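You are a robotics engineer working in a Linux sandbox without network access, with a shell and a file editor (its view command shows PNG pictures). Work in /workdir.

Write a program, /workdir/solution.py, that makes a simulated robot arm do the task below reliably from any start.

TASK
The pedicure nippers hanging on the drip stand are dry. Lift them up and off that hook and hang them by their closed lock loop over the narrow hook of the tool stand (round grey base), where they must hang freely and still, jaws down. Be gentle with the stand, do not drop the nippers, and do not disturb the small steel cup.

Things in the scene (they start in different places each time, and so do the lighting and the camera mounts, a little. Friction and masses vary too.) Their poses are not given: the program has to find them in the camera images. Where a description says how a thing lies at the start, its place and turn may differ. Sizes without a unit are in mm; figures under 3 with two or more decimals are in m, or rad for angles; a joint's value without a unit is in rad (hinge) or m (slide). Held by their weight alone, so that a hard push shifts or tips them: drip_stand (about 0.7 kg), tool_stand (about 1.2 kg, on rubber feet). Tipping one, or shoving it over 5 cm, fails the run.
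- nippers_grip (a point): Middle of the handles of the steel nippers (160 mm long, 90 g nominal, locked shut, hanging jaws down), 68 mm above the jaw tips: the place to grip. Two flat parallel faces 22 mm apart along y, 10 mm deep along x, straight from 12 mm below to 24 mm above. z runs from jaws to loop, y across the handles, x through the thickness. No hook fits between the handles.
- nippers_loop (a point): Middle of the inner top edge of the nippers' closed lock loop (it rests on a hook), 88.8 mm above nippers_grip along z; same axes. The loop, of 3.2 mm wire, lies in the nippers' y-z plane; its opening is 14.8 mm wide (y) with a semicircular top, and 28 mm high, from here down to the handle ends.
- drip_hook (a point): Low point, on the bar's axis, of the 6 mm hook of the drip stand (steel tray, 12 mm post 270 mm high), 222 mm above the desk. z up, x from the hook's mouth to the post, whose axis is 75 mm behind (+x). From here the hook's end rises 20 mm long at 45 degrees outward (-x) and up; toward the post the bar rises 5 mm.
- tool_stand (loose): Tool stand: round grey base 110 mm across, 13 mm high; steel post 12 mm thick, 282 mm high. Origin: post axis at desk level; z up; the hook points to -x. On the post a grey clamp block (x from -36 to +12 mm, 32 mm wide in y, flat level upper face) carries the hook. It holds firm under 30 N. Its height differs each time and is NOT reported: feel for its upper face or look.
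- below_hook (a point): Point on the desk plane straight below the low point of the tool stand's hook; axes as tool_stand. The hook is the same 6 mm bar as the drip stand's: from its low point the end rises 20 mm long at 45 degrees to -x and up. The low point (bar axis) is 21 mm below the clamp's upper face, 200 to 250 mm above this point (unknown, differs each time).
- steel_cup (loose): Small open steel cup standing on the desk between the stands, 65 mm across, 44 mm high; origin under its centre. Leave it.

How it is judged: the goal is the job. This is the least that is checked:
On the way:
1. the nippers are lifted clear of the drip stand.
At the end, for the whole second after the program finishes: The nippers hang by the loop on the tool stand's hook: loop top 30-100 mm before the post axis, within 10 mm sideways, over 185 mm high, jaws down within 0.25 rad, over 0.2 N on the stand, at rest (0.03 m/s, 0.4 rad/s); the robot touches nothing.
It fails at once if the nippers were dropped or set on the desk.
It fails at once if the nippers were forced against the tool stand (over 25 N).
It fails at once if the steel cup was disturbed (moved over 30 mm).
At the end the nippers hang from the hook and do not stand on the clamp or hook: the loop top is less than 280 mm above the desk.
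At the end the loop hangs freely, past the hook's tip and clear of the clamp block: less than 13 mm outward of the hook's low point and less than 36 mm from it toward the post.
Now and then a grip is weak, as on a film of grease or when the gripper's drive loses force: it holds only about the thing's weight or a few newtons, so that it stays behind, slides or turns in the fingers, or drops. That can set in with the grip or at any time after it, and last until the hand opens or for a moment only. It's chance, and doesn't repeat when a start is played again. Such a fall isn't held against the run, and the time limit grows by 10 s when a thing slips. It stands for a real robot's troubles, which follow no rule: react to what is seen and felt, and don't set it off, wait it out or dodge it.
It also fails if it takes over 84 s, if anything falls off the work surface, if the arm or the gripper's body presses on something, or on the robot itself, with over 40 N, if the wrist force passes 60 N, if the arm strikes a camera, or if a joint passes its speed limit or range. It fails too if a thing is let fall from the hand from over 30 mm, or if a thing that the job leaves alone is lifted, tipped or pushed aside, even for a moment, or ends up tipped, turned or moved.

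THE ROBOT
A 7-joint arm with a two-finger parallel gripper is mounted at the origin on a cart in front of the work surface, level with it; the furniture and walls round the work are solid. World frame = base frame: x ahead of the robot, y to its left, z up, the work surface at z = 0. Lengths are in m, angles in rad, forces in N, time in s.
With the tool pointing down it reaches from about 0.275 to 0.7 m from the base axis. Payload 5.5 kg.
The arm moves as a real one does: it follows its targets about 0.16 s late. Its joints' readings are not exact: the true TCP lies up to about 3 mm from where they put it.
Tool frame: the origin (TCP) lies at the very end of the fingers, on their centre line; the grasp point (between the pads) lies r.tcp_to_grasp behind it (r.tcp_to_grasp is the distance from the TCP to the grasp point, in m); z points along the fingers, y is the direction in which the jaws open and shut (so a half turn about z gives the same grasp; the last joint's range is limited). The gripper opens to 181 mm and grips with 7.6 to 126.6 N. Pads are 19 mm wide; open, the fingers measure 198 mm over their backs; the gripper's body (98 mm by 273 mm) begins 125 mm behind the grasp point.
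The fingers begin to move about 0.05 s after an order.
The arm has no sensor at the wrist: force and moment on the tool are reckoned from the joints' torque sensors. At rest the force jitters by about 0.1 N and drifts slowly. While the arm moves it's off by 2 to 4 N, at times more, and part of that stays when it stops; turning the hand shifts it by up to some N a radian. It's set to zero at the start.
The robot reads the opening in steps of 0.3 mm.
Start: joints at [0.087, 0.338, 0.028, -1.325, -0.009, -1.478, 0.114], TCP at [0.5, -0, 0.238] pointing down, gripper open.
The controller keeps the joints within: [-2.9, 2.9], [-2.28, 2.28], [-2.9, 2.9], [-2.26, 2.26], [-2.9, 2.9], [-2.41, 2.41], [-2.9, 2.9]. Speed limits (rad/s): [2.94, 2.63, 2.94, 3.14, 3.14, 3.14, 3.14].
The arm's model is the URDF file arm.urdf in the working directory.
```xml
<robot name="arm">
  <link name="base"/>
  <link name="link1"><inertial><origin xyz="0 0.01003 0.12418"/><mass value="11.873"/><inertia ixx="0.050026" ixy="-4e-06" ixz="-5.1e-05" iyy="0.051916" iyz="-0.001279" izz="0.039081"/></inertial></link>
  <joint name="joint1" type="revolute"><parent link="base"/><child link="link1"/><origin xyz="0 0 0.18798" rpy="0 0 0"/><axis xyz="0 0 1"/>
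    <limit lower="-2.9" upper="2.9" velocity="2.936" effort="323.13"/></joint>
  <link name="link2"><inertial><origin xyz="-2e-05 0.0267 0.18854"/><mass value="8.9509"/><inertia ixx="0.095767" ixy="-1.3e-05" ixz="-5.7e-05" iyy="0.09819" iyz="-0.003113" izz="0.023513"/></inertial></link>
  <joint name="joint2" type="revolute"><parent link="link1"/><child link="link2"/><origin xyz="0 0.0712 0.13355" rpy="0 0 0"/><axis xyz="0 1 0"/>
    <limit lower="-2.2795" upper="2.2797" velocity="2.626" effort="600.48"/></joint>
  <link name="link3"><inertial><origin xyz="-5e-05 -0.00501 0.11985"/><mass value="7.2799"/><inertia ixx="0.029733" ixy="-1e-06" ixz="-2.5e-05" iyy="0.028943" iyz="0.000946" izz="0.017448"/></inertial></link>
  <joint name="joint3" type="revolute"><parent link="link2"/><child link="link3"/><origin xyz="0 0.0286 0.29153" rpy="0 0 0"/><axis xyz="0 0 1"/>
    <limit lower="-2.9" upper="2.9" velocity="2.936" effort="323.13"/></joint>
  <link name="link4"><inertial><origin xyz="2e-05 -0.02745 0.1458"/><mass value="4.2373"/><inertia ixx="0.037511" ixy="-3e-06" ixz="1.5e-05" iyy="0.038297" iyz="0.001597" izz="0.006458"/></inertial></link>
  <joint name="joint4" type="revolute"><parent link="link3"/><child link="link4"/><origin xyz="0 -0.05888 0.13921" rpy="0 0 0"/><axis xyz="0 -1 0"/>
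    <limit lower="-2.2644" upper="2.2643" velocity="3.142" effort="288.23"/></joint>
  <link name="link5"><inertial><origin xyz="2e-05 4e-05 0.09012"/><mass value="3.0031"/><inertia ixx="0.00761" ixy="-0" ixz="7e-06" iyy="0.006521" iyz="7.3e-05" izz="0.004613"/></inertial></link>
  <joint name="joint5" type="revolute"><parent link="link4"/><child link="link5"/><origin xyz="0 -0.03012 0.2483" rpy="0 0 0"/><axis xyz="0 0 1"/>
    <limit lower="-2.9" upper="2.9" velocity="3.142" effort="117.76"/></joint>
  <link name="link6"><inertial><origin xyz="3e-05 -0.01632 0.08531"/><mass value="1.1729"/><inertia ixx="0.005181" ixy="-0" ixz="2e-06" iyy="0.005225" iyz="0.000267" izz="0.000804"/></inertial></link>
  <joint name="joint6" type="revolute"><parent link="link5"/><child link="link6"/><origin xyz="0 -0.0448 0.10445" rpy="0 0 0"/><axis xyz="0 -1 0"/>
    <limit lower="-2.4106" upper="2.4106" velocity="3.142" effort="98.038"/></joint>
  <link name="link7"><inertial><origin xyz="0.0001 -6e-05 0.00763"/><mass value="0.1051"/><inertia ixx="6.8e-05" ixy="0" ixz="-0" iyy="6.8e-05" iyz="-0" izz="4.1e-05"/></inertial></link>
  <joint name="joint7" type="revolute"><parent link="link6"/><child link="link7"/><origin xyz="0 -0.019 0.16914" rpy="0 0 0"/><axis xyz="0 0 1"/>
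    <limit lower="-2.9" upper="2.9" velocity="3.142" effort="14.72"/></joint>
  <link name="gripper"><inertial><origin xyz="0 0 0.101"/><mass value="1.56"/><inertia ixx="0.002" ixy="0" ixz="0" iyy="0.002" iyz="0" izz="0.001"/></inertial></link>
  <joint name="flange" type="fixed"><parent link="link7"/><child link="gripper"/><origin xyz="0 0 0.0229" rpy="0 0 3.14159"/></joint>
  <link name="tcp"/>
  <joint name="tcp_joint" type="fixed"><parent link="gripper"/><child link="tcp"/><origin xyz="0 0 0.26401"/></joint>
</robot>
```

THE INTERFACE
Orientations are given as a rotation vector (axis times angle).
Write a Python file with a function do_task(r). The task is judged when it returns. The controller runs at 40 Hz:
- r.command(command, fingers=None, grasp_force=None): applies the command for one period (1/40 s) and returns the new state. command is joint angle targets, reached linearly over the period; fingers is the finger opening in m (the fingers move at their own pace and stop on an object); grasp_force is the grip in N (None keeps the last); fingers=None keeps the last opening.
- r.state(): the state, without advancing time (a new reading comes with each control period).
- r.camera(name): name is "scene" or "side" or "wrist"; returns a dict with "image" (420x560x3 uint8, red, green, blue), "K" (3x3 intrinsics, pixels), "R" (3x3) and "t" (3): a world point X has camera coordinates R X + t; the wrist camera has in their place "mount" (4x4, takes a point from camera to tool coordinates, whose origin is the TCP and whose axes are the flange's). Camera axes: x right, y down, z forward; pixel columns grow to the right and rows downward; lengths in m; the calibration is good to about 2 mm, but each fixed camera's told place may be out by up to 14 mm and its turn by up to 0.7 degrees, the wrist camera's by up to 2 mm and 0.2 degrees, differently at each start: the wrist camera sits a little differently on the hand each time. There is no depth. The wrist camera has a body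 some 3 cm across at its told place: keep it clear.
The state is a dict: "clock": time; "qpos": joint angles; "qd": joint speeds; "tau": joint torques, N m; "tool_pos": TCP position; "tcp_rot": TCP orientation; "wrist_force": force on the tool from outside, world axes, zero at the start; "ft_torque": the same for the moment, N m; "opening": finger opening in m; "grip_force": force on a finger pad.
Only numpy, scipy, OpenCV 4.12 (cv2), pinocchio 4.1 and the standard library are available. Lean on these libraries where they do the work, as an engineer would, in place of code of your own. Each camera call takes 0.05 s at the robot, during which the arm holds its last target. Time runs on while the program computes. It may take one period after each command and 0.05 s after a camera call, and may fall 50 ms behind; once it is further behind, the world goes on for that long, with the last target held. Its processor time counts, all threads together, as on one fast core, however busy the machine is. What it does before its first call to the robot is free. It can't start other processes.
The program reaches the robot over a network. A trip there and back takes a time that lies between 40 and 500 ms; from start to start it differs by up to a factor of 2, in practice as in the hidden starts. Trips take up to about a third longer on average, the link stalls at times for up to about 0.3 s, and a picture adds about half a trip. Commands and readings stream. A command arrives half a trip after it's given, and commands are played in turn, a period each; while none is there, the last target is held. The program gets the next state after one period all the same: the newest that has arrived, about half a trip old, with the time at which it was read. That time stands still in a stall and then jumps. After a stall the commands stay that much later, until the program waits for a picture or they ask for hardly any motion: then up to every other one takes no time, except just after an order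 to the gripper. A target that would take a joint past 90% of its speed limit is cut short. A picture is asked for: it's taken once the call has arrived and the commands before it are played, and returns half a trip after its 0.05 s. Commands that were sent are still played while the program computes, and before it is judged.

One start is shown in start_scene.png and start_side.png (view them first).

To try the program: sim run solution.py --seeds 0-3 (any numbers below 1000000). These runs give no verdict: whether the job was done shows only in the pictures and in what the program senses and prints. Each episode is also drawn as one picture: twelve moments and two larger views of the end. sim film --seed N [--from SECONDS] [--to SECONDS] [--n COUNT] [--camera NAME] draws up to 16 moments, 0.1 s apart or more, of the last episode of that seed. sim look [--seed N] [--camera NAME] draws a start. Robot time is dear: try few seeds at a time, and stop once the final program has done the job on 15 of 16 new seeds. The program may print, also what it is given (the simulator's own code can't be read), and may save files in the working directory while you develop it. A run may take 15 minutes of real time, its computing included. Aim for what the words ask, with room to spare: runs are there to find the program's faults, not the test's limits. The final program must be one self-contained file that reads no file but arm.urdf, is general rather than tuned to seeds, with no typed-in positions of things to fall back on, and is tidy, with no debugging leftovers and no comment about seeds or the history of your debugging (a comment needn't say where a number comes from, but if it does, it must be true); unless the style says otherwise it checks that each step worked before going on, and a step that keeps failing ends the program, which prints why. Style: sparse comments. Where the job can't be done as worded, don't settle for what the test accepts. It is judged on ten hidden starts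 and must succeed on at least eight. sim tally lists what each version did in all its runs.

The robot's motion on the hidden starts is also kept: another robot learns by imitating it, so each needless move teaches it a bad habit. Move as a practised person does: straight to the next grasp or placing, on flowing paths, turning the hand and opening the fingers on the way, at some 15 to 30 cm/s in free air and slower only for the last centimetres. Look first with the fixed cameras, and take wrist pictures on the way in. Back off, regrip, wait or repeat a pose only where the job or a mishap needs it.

View /workdir/start_scene.png

View /workdir/start_side.png

```bash
cd /workdir; ls -la; cat arm.urdf | head -80; sim --help; nproc; which python python3; python3 -c "import matplotlib"
```

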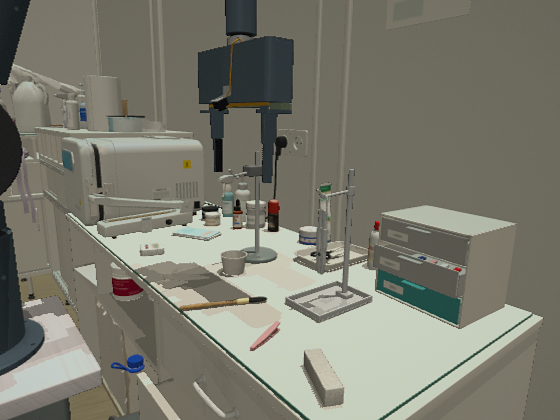

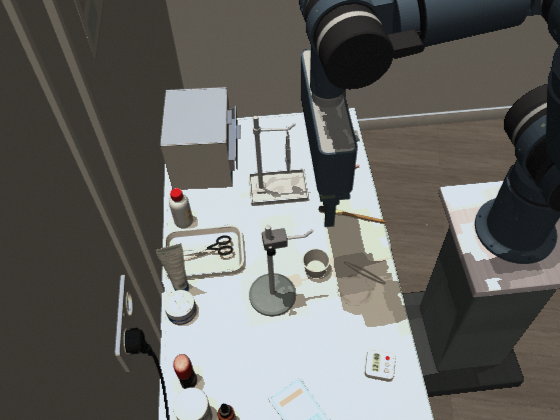

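```text
total 612
drwxr-xr-x  3 agent agent   4096 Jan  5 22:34 .
drwxr-xr-x 23 root  root    4096 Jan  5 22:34 ..
-rw-r--r--  1 agent agent   3493 Jan  1  1970 arm.urdf
drwxr-xr-x  2 agent agent   4096 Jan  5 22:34 pics
-rw-r--r--  1 agent agent 294585 Jan  1  1970 start_scene.png
-rw-r--r--  1 agent agent 313065 Jan  1  1970 start_side.png
<robot name="arm">
  <link name="base"/>
  <link name="link1"><inertial><origin xyz="0 0.01003 0.12418"/><mass value="11.873"/><inertia ixx="0.050026" ixy="-4e-06" ixz="-5.1e-05" iyy="0.051916" iyz="-0.001279" izz="0.039081"/></inertial></link>
  <joint name="joint1" type="revolute"><parent link="base"/><child link="link1"/><origin xyz="0 0 0.18798" rpy="0 0 0"/><axis xyz="0 0 1"/>
    <limit lower="-2.9" upper="2.9" velocity="2.936" effort="323.13"/></joint>
  <link name="link2"><inertial><origin xyz="-2e-05 0.0267 0.18854"/><mass value="8.9509"/><inertia ixx="0.095767" ixy="-1.3e-05" ixz="-5.7e-05" iyy="0.09819" iyz="-0.003113" izz="0.023513"/></inertial></link>
  <joint name="joint2" type="revolute"><parent link="link1"/><child link="link2"/><origin xyz="0 0.0712 0.13355" rpy="0 0 0"/><axis xyz="0 1 0"/>
    <limit lower="-2.2795" upper="2.2797" velocity="2.626" effort="600.48"/></joint>
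  <link name="link3"><inertial><origin xyz="-5e-05 -0.00501 0.11985"/><mass value="7.2799"/><inertia ixx="0.029733" ixy="-1e-06" ixz="-2.5e-05" iyy="0.028943" iyz="0.000946" izz="0.017448"/></inertial></link>
  <joint name="joint3" type="revolute"><parent link="link2"/><child link="link3"/><origin xyz="0 0.0286 0.29153" rpy="0 0 0"/><axis xyz="0 0 1"/>
    <limit lower="-2.9" upper="2.9" velocity="2.936" effort="323.13"/></joint>
  <link name="link4"><inertial><origin xyz="2e-05 -0.02745 0.1458"/><mass value="4.2373"/><inertia ixx="0.037511" ixy="-3e-06" ixz="1.5e-05" iyy="0.038297" iyz="0.001597" izz="0.006458"/></inertial></link>
  <joint name="joint4" type="revolute"><parent link="link3"/><child link="link4"/><origin xyz="0 -0.05888 0.13921" rpy="0 0 0"/><axis xyz="0 -1 0"/>
    <limit lower="-2.2644" upper="2.2643" velocity="3.142" effort="288.23"/></joint>
  <link name="link5"><inertial><origin xyz="2e-05 4e-05 0.09012"/><mass value="3.0031"/><inertia ixx="0.00761" ixy="-0" ixz="7e-06" iyy="0.006521" iyz="7.3e-05" izz="0.004613"/></inertial></link>
  <joint name="joint5" type="revolute"><parent link="link4"/><child link="link5"/><origin xyz="0 -0.03012 0.2483" rpy="0 0 0"/><axis xyz="0 0 1"/>
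    <limit lower="-2.9" upper="2.9" velocity="3.142" effort="117.76"/></joint>
  <link name="link6"><inertial><origin xyz="3e-05 -0.01632 0.08531"/><mass value="1.1729"/><inertia ixx="0.005181" ixy="-0" ixz="2e-06" iyy="0.005225" iyz="0.000267" izz="0.000804"/></inertial></link>
  <joint name="joint6" type="revolute"><parent link="link5"/><child link="link6"/><origin xyz="0 -0.0448 0.10445" rpy="0 0 0"/><axis xyz="0 -1 0"/>
    <limit lower="-2.4106" upper="2.4106" velocity="3.142" effort="98.038"/></joint>
  <link name="link7"><inertial><origin xyz="0.0001 -6e-05 0.00763"/><mass value="0.1051"/><inertia ixx="6.8e-05" ixy="0" ixz="-0" iyy="6.8e-05" iyz="-0" izz="4.1e-05"/></inertial></link>
  <joint name="joint7" type="revolute"><parent link="link6"/><child link="link7"/><origin xyz="0 -0.019 0.16914" rpy="0 0 0"/><axis xyz="0 0 1"/>
    <limit lower="-2.9" upper="2.9" velocity="3.142" effort="14.72"/></joint>
  <link name="gripper"><inertial><origin xyz="0 0 0.101"/><mass value="1.56"/><inertia ixx="0.002" ixy="0" ixz="0" iyy="0.002" iyz="0" izz="0.001"/></inertial></link>
  <joint name="flange" type="fixed"><parent link="link7"/><child link="gripper"/><origin xyz="0 0 0.0229" rpy="0 0 3.14159"/></joint>
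  <link name="tcp"/>
  <joint name="tcp_joint" type="fixed"><parent link="gripper"/><child link="tcp"/><origin xyz="0 0 0.26401"/></joint>
</robot>usage: sim [-h] {run,look,film,tally} ...

positional arguments:
  {run,look,film,tally}

options:
  -h, --help            show this help message and exit
4
/bin/python
/bin/python3
Traceback (most recent call last):
  File "<string>", line 1, in <module>
    import matplotlib
ModuleNotFoundError: No module named 'matplotlib'
```

```bash
cd /workdir; for c in run look film tally; do sim $c --help; done; ls pics; sim tally
mkdir -p data; cat > cap.py <<'E'
import numpy as np, pickle, time
def do_task(r):
    s=r.state(); d={'s':s}
    print(s, r.tcp_to_grasp, [a for a in dir(r) if not a.startswith('_')])
    for n in ('scene','side','wrist'):
        d[n]=r.camera(n); print(n, r.state()['clock'], {k:np.round(v,3).tolist() for k,v in d[n].items() if k!='image'})
    tag='%05d'%int(abs(d['side']['t'][0])*1e6%1e5)
    print('tag',tag)
    pickle.dump(d,open('/workdir/data/start_%s.pkl'%tag,'wb'))
E
sim run cap.py --seeds 0-1
```

```text
usage: sim run [-h] [--seeds SEEDS] [--film] program

positional arguments:
  program

options:
  -h, --help     show this help message and exit
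  --seeds SEEDS
  --film
usage: sim look [-h] [--seed SEED] [--camera CAMERA]

options:
  -h, --help       show this help message and exit
  --seed SEED
  --camera CAMERA
usage: sim film [-h] [--seed SEED] [--from START] [--to STOP] [--n N]
                [--camera CAMERA]

options:
  -h, --help       show this help message and exit
  --seed SEED
  --from START
  --to STOP
  --n N
  --camera CAMERA
usage: sim tally [-h] [program]

positional arguments:
  program

options:
  -h, --help  show this help message and exit
no runs yet
seed 0: ran (1.67 s)
  peaks (forces smoothed over 0.04 s; joint_speed as a share of its limit): {'wrist_N': 0.01, 'joint_speed': 0.0}
  printed:
    {'clock': 0.0, 'qpos': array([ 0.08679768,  0.33867391,  0.02808701, -1.32553788, -0.00920516,
           -1.47850474,  0.1141045 ]), 'qd': array([-7.94120932e-04, -4.09845257e-04, -7.91700868e-04,  3.28661219e-04,
            3.65175046e-04,  5.39271175e-04,  6.10624214e-05]), 'tau': array([-1.27982118e-02, -7.13558360e+01, -3.35294951e+00,  2.57117237e+01,
           -2.35198309e+00, -2.25862953e-02,  9.26560067e-03]), 'tool_pos': array([4.99714950e-01, 5.16903417e-05, 2.38052004e-01]), 'tcp_rot': array([-3.14154147e+00, -6.77010866e-05,  1.58419883e-03]), 'wrist_force': array([0., 0., 0.]), 'ft_torque': array([-0.0029703 , -0.0019213 , -0.00446781]), 'grip_force': 0.0, 'opening': 0.18088} 0.0115 ['PlanningError', 'camera', 'command', 'state', 'tcp_to_grasp']
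    scene 0.1 {'K': [[402.512, 0.0, 276.291], [0.0, 402.512, 210.64], [0.0, 0.0, 1.0]], 'R': [[0.79, -0.612, -0.037], [-0.158, -0.145, -0.977], [0.592, 0.778, -0.211]], 't': [-0.465, 0.233, 0.643]}
    side 0.225 {'K': [[579.907, 0.0, 288.312], [0.0, 579.907, 203.431], [0.0, 0.0, 1.0]], 'R': [[-0.993, 0.117, -0.001], [0.094, 0.793, -0.602], [-0.07, -0.597, -0.799]], 't': [0.556, 0.068, 1.451]}
    wrist 0.35 {'K': [[416.193, 0.0, 272.87], [0.0, 416.193, 203.065], [0.0, 0.0, 1.0]], 'mount': [[0.001, -0.98, -0.199, 0.073], [1.0, 0.001, -0.001, 0.011], [0.001, -0.199, 0.98, -0.244], [0.0, 0.0, 0.0, 1.0]]}
    tag 56129
seed 1: ran (1.77 s)
  peaks (forces smoothed over 0.04 s; joint_speed as a share of its limit): {'wrist_N': 0.01, 'joint_speed': 0.0}
  printed:
    {'clock': 0.0, 'qpos': array([ 0.0868005 ,  0.3386765 ,  0.02808308, -1.32554068, -0.00920436,
           -1.47849729,  0.11409893]), 'qd': array([-6.73694337e-04, -1.04004823e-04,  7.79497960e-04,  1.04109905e-03,
            4.68550047e-04, -8.58368718e-05,  2.97000072e-04]), 'tau': array([-1.14432989e-02, -7.13457541e+01, -3.34810280e+00,  2.57237250e+01,
           -2.34300232e+00, -1.87141627e-02,  9.10774618e-03]), 'tool_pos': array([4.99716345e-01, 5.16869612e-05, 2.38049868e-01]), 'tcp_rot': array([-3.14154167e+00, -7.49747661e-05,  1.58095063e-03]), 'wrist_force': array([0., 0., 0.]), 'ft_torque': array([ 0.00440888, -0.0100873 ,  0.00298443]), 'grip_force': 0.0, 'opening': 0.18088} 0.0115 ['PlanningError', 'camera', 'command', 'state', 'tcp_to_grasp']
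    scene 0.1167 {'K': [[402.512, 0.0, 276.291], [0.0, 402.512, 210.64], [0.0, 0.0, 1.0]], 'R': [[0.79, -0.613, -0.004], [-0.136, -0.169, -0.976], [0.598, 0.772, -0.217]], 't': [-0.48, 0.216, 0.611]}
    side 0.2833 {'K': [[579.907, 0.0, 288.312], [0.0, 579.907, 203.431], [0.0, 0.0, 1.0]], 'R': [[-0.99, 0.139, -0.002], [0.112, 0.792, -0.6], [-0.082, -0.594, -0.8]], 't': [0.557, 0.064, 1.481]}
    wrist 0.4333 {'K': [[416.193, 0.0, 272.87], [0.0, 416.193, 203.065], [0.0, 0.0, 1.0]], 'mount': [[0.001, -0.98, -0.199, 0.073], [1.0, 0.001, -0.001, 0.011], [0.001, -0.199, 0.98, -0.244], [0.0, 0.0, 0.0, 1.0]]}
    tag 56596
2 run
```

```bash
cd /workdir; ls data pics; for s in 2 3 4 5 6 7; do sim look --seed $s; done; ls pics; sim look --seed 0 --camera wrist
```

```text
data:
start_56129.pkl
start_56596.pkl

pics:
picture: /workdir/pics/look_1.png
picture: /workdir/pics/look_2.png
picture: /workdir/pics/look_3.png
picture: /workdir/pics/look_4.png
picture: /workdir/pics/look_5.png
picture: /workdir/pics/look_6.png
look_1.png
look_2.png
look_3.png
look_4.png
look_5.png
look_6.png
picture: /workdir/pics/look_7.png
```

```bash
cd /workdir; python3 -c "
import cv2
for i in range(1,8): print(cv2.imread('pics/look_%d.png'%i).shape)"
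```

View /workdir/pics/look_1.png

View /workdir/pics/look_7.png

```text
(420, 560, 3)
(420, 560, 3)
(420, 560, 3)
(420, 560, 3)
(420, 560, 3)
(420, 560, 3)
(420, 560, 3)
```

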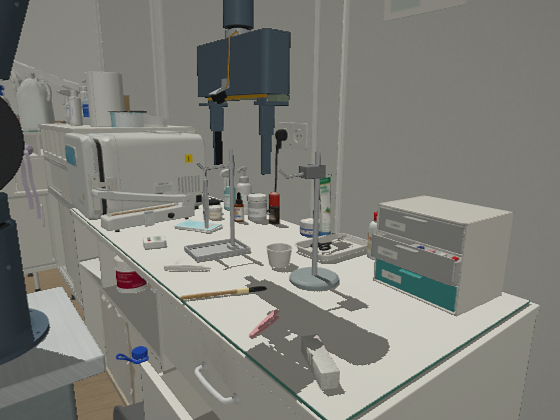

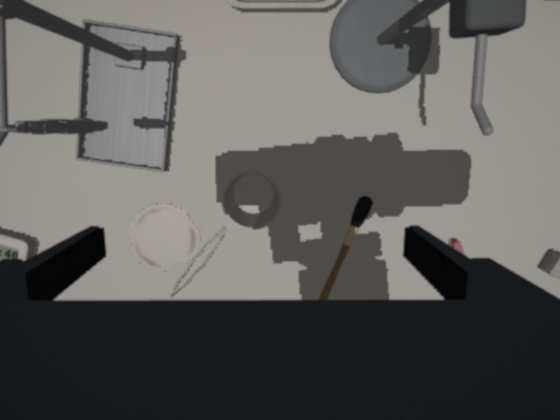

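```bash
cd /workdir; for s in 2 3 4 5 6 7 8 9 10; do sim look --seed $s --camera side; done >/dev/null; python3 -c "
import cv2,numpy as np,pickle,glob
I=[cv2.imread('pics/look_%d.png'%i) for i in range(1,7)]
cv2.imwrite('a.png',np.vstack([np.hstack(I[:3]),np.hstack(I[3:])]))
I=[cv2.imread('pics/look_%d.png'%i) for i in range(8,17)]
cv2.imwrite('c.png',np.vstack([np.hstack(I[:3]),np.hstack(I[3:6]),np.hstack(I[6:])]))
rows=[]
for f in sorted(glob.glob('data/start*')):
  d=pickle.load(open(f,'rb'))
  rows.append(np.hstack([d[n]['image'][...,::-1] for n in ('scene','side','wrist')]))
  for n in ('scene','side'): print(-np.array(d[n]['R']).T@d[n]['t'])
cv2.imwrite('b.png',np.vstack(rows))
"
```

View /workdir/a.png

View /workdir/b.png

View /workdir/c.png

```text
[ 0.02377953 -0.75048574  0.34585544]
[0.64712792 0.74761166 1.20051463]
[ 0.04341155 -0.72976413  0.3408629 ]
[0.66493341 0.75177166 1.2246786 ]
```

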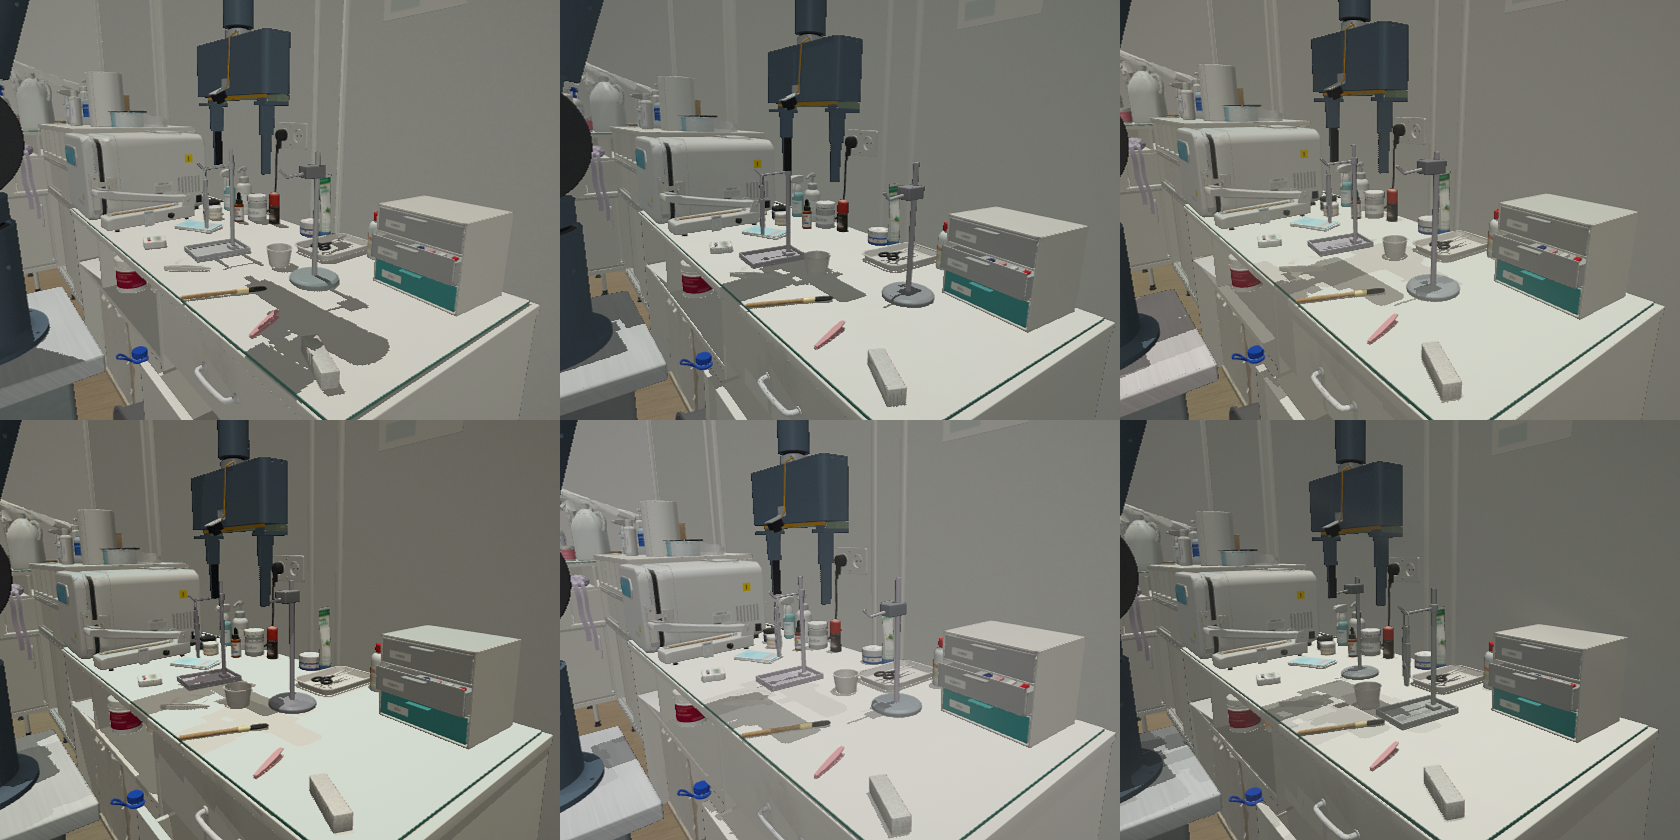

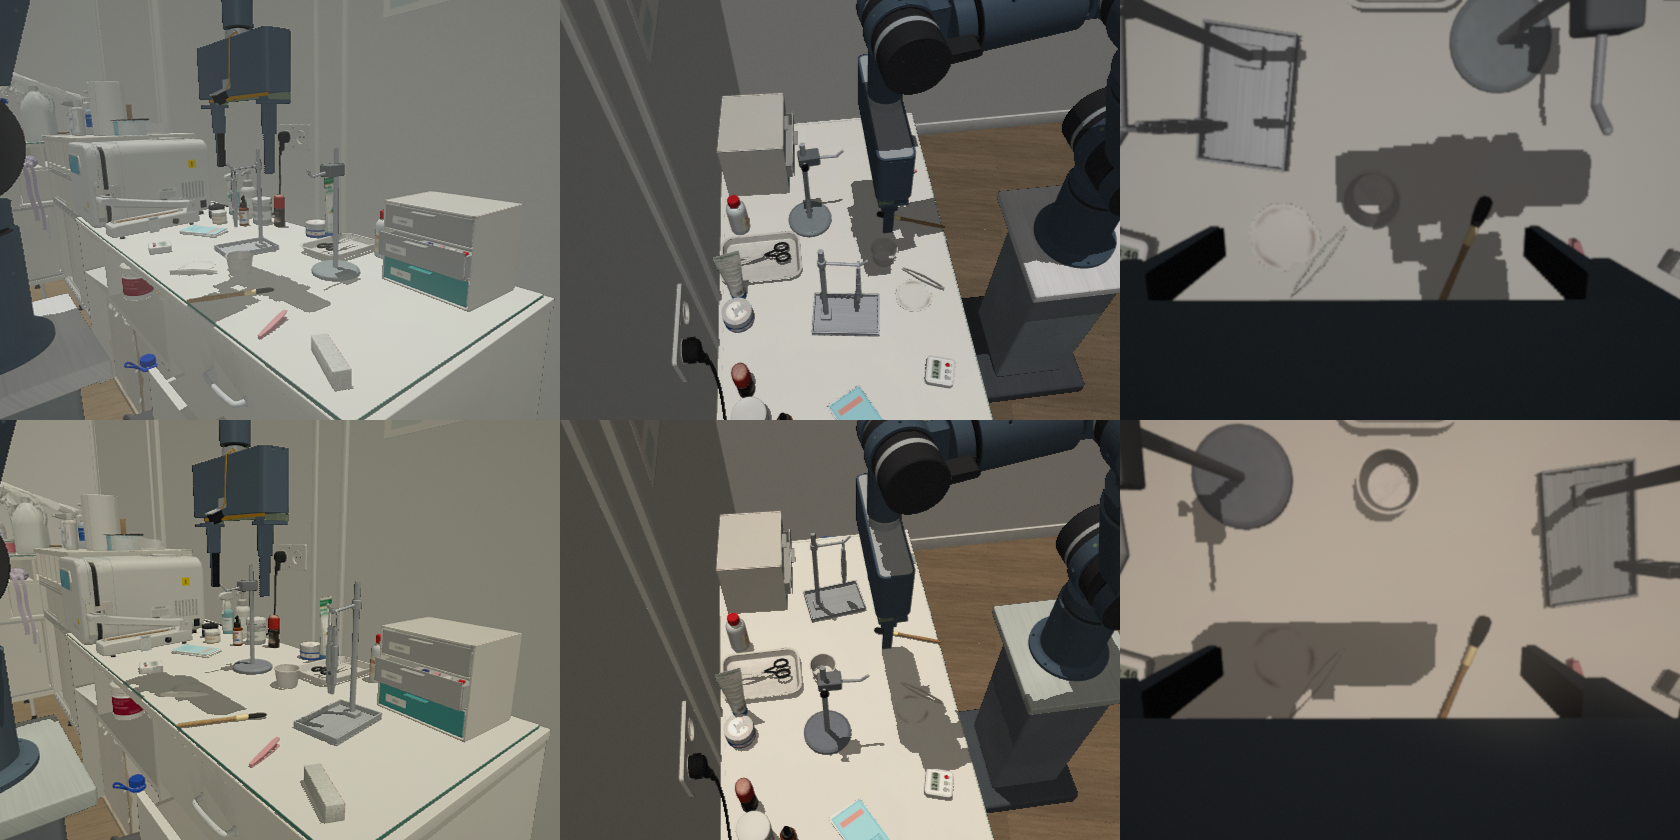

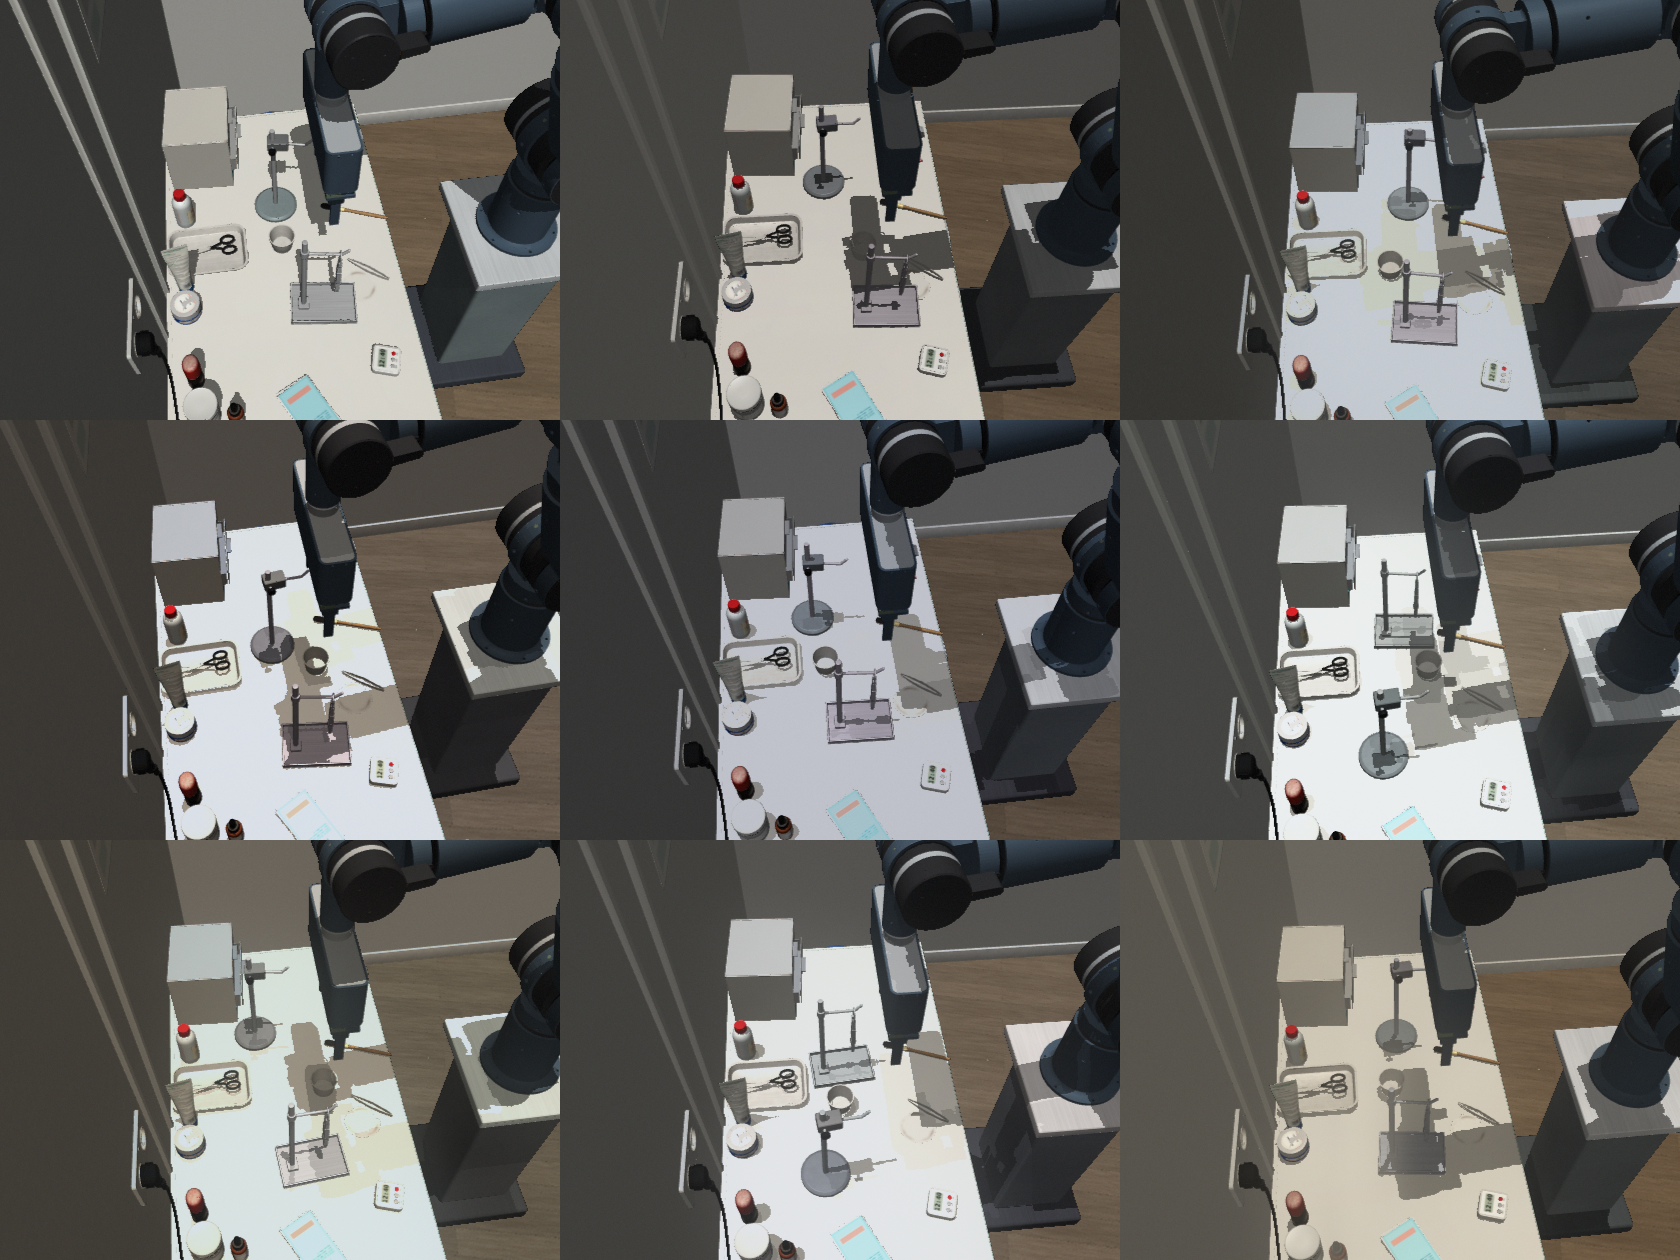

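```bash
cd /workdir; cat > kin.py <<'E'
import numpy as np, pinocchio as pin, pickle
from scipy.spatial.transform import Rotation as Rot, Slerp
M=pin.buildModelFromUrdf('/workdir/arm.urdf'); D=M.createData(); F=M.getFrameId('tcp')
def fk(q):
    pin.framesForwardKinematics(M,D,q); return D.oMf[F].translation.copy(), D.oMf[F].rotation.copy()
def ik(q,p,R,n=4):
    q=q.copy()
    for _ in range(n):
        p0,R0=fk(q); e=np.r_[p-p0,pin.log3(R@R0.T)]
        J=pin.computeFrameJacobian(M,D,q,F,pin.LOCAL_WORLD_ALIGNED).copy(); J[:,2]=0
        q+=J.T@np.linalg.solve(J@J.T+1e-6*np.eye(6),e)
    return q
def hand(yaw,tilt):
    return (Rot.from_euler('z',yaw)*Rot.from_euler('y',-tilt)*Rot.from_euler('x',np.pi)).as_matrix()
def wcam(c,s):
    T=np.eye(4);T[:3,:3]=Rot.from_rotvec(s['tcp_rot']).as_matrix();T[:3,3]=s['tool_pos']
    W=np.linalg.inv(T@c['mount']); return dict(c,R=W[:3,:3],t=W[:3,3])
def back(c,u,v,z):
    R=np.array(c['R']);o=-R.T@c['t'];d=R.T@np.linalg.solve(c['K'],[u,v,1]);return o+d*(z-o[2])/d[2]
E
python3 -c "
from kin import *
d=pickle.load(open('data/start_56129.pkl','rb'));c=wcam(d['wrist'],d['s'])
print(back(c,381,40,.013))
for u in [(84,20),(180,35),(167,171),(77,158),(131,55)]: print(back(c,*u,.012))
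print(back(c,478,103,.225),back(c,482,35,.23))
q0=d['s']['qpos']
for t in (15,20,25,30):
  for x,y in((.42,.1),(.45,.15),(.5,.15),(.65,.2)): print(t,x,y,ik(q0,np.array([x,y,.13]),hand(.2,np.radians(t)),30).round(2))
"
```

```text
[ 0.65455481 -0.12585577  0.013     ]
[0.67461069 0.18932074 0.012     ]
[0.65967679 0.08832761 0.012     ]
[0.51403467 0.10950386 0.012     ]
[0.52871286 0.2103703  0.012     ]
[0.63937173 0.14193041 0.012     ]
[ 0.58185492 -0.13418373  0.225     ] [ 0.61947945 -0.1303358   0.23      ]
15 0.42 0.1 [ 0.39  0.01  0.03 -2.12 -0.08 -0.76  0.27]
15 0.45 0.15 [ 0.48  0.11  0.03 -2.02 -0.12 -0.77  0.39]
15 0.5 0.15 [ 0.42  0.21  0.03 -1.89 -0.1  -0.79  0.31]
15 0.65 0.2 [ 0.4   0.55  0.03 -1.37 -0.09 -0.96  0.26]
20 0.42 0.1 [ 0.41 -0.06  0.03 -2.24 -0.14 -0.63  0.34]
20 0.45 0.15 [ 0.52  0.04  0.03 -2.14 -0.2  -0.64  0.48]
20 0.5 0.15 [ 0.45  0.14  0.03 -2.02 -0.16 -0.65  0.39]
20 0.65 0.2 [ 0.41  0.48  0.03 -1.54 -0.13 -0.79  0.31]
25 0.42 0.1 [ 0.45 -0.13  0.03 -2.37 -0.24 -0.5   0.46]
25 0.45 0.15 [ 0.55 -0.02  0.03 -2.28 -0.34 -0.49  0.64]
25 0.5 0.15 [ 0.47  0.09  0.03 -2.16 -0.27 -0.49  0.51]
25 0.65 0.2 [ 0.42  0.42  0.03 -1.69 -0.2  -0.62  0.38]
30 0.42 0.1 [ 0.47 -0.19  0.03 -2.51 -0.43 -0.35  0.67]
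30 0.45 0.15 [ 0.57 -0.07  0.03 -2.44 -0.61 -0.34  0.93]
30 0.5 0.15 [ 0.49  0.04  0.03 -2.31 -0.51 -0.32  0.76]
30 0.65 0.2 [ 0.44  0.37  0.03 -1.85 -0.34 -0.43  0.53]
```

```bash
cd /workdir; cat kin.py > cap2.py; cat >> cap2.py <<'E'
def do_task(r):
    q=r.state()['qpos'].copy(); out=[]
    def go(p,R,T=1.5,f=.06):
        nonlocal q
        p0,R0=fk(q); sl=Slerp([0,1],Rot.from_matrix([R0,R])); n=int(T*40)
        for i in range(1,n+1):
            u=i/n;u=u**3*(10-15*u+6*u*u); q=ik(q,p0+(np.array(p)-p0)*u,sl(min(u,1)).as_matrix()); r.command(q,f)
        for i in range(12): s=r.command(q)
        c=r.camera('wrist'); s=r.state(); out.append((c,s)); print(s['clock'],(s['tool_pos']-p).round(4),s['wrist_force'].round(2),s['opening'])
    for H,yaw in (((.566,.153),-.143),((.581,-.134),.11)):
        a=np.array([np.cos(yaw),np.sin(yaw),0]);H=np.r_[H,0]
        go(H-.07*a+[0,0,.24],hand(yaw,.33))
        go(H-.06*a+[0,0,.17],hand(yaw,.33),1)
        go(H-.03*a+[0,0,.14],hand(yaw,.33),1)
        go(H-.03*a+[0,0,.2],hand(yaw,.65))
        go(H-.04*a+[0,0,.21],hand(yaw+np.sign(H[1])*.9,.6),2)
        go(H-.08*a+[0,0,.24],hand(yaw,.33),2)
    pickle.dump(out,open('/workdir/data/close0.pkl','wb'))
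E
sim run cap2.py --seeds 0; python3 -c "
from kin import *;import cv2
o=pickle.load(open('data/close0.pkl','rb'));I=[c['image'][...,::-1] for c,s in o]
cv2.imwrite('a.png',np.vstack([np.hstack(I[i:i+3]) for i in (0,3,6,9)]))"
```

View /workdir/a.png

```text
seed 0: ran (24.47 s)
  peaks (forces smoothed over 0.04 s; joint_speed as a share of its limit): {'wrist_N': 1.53, 'joint_speed': 0.9}
  printed:
    1.9167 [ 0.0002 -0.0003  0.0008] [ 1.22  0.89 -1.56] 0.059888000000000004
    3.3333 [0.0001 0.0002 0.0004] [ 1.47  0.66 -0.55] 0.059888000000000004
    4.775 [-0.0001  0.0001  0.0002] [-0.99 -0.02 -1.6 ] 0.059888000000000004
    6.6917 [ 0.0003 -0.0001 -0.0001] [ 1.05  1.33 -1.75] 0.059888000000000004
    9.125 [-0.0004  0.     -0.0001] [-5.05 -0.87 -0.33] 0.059888000000000004
    11.55 [-0.     -0.0002  0.0002] [-1.27  0.19 -3.02] 0.059888000000000004
    13.4833 [0.0001 0.0007 0.0006] [-2.75  0.72 -0.15] 0.059888000000000004
    14.9083 [ 0.0002 -0.0001  0.0004] [-1.68 -0.76 -0.82] 0.059888000000000004
    16.35 [-0.      0.      0.0002] [-2.79  2.52 -0.4 ] 0.059888000000000004
    18.2667 [0.0002 0.0001 0.0003] [-1.29  1.41 -1.2 ] 0.059888000000000004
    20.7083 [-0.0005 -0.0002 -0.0001] [ 3.49 -1.78 -1.54] 0.059888000000000004
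    23.15 [0.0001 0.0002 0.0003] [ 0.01  0.34 -0.87] 0.059888000000000004
seed 0 drawn, picture: /workdir/pics/film_3_0.png
1 run
```

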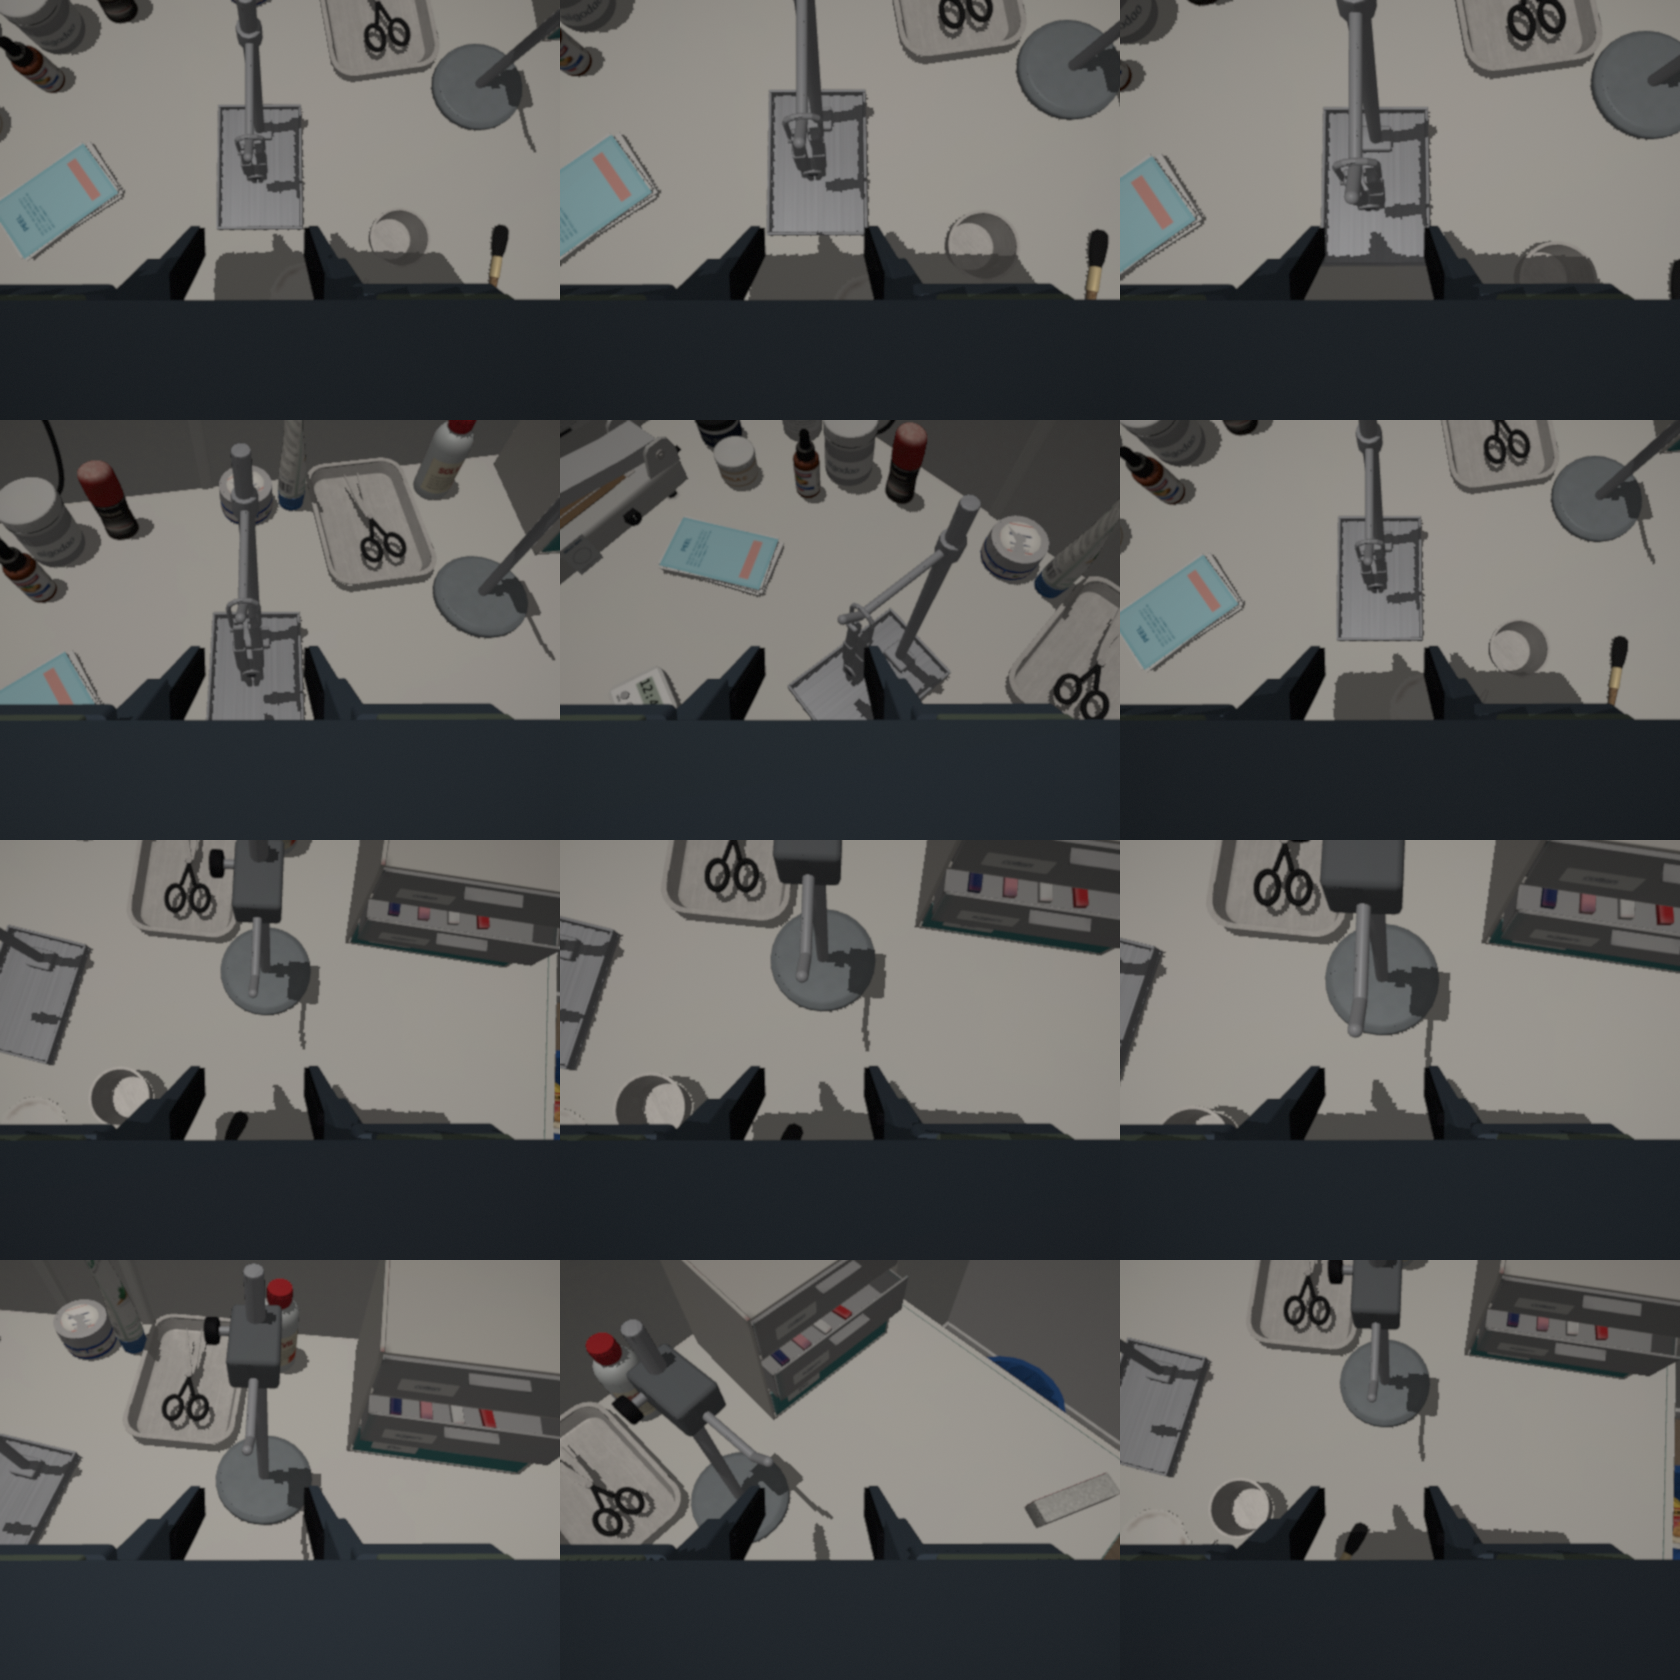

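```bash
cd /workdir; python3 -c "
from kin import *;import cv2
o=pickle.load(open('data/close0.pkl','rb'));I=[c['image'][...,::-1] for c,s in o]
d=pickle.load(open('data/start_56596.pkl','rb'));e=pickle.load(open('data/start_56129.pkl','rb'))
def z(im,x,y,k=4): return cv2.convertScaleAbs(cv2.resize(im[y:y+960//k,x:x+600//k],None,fx=k,fy=k,interpolation=cv2.INTER_CUBIC),alpha=1.4)
cv2.imwrite('a.png',np.vstack([np.hstack([z(I[3],180,50),z(I[4],265,60),z(d['scene']['image'][...,::-1],290,155,6)]),np.hstack([z(I[9],180,0),z(I[10],60,40),z(e['scene']['image'][...,::-1],280,135,6)])]))"
sim run cap.py --seeds 2-15 | grep -E "^seed|tag"
```

View /workdir/a.png

```text
seed 2: ran (1.81 s)
    tag 93358
seed 3: ran (1.63 s)
    tag 72078
seed 4: ran (1.71 s)
    tag 75882
seed 5: ran (1.91 s)
    tag 59587
seed 6: ran (1.69 s)
    tag 65328
seed 7: ran (1.7 s)
    tag 65270
seed 8: ran (1.66 s)
    tag 81464
seed 9: ran (1.67 s)
    tag 79492
seed 10: ran (1.7 s)
    tag 52678
seed 11: ran (1.76 s)
    tag 79643
seed 12: ran (1.64 s)
    tag 83431
seed 13: ran (1.78 s)
    tag 74641
seed 14: ran (1.67 s)
    tag 88287
seed 15: ran (1.65 s)
    tag 72123
```

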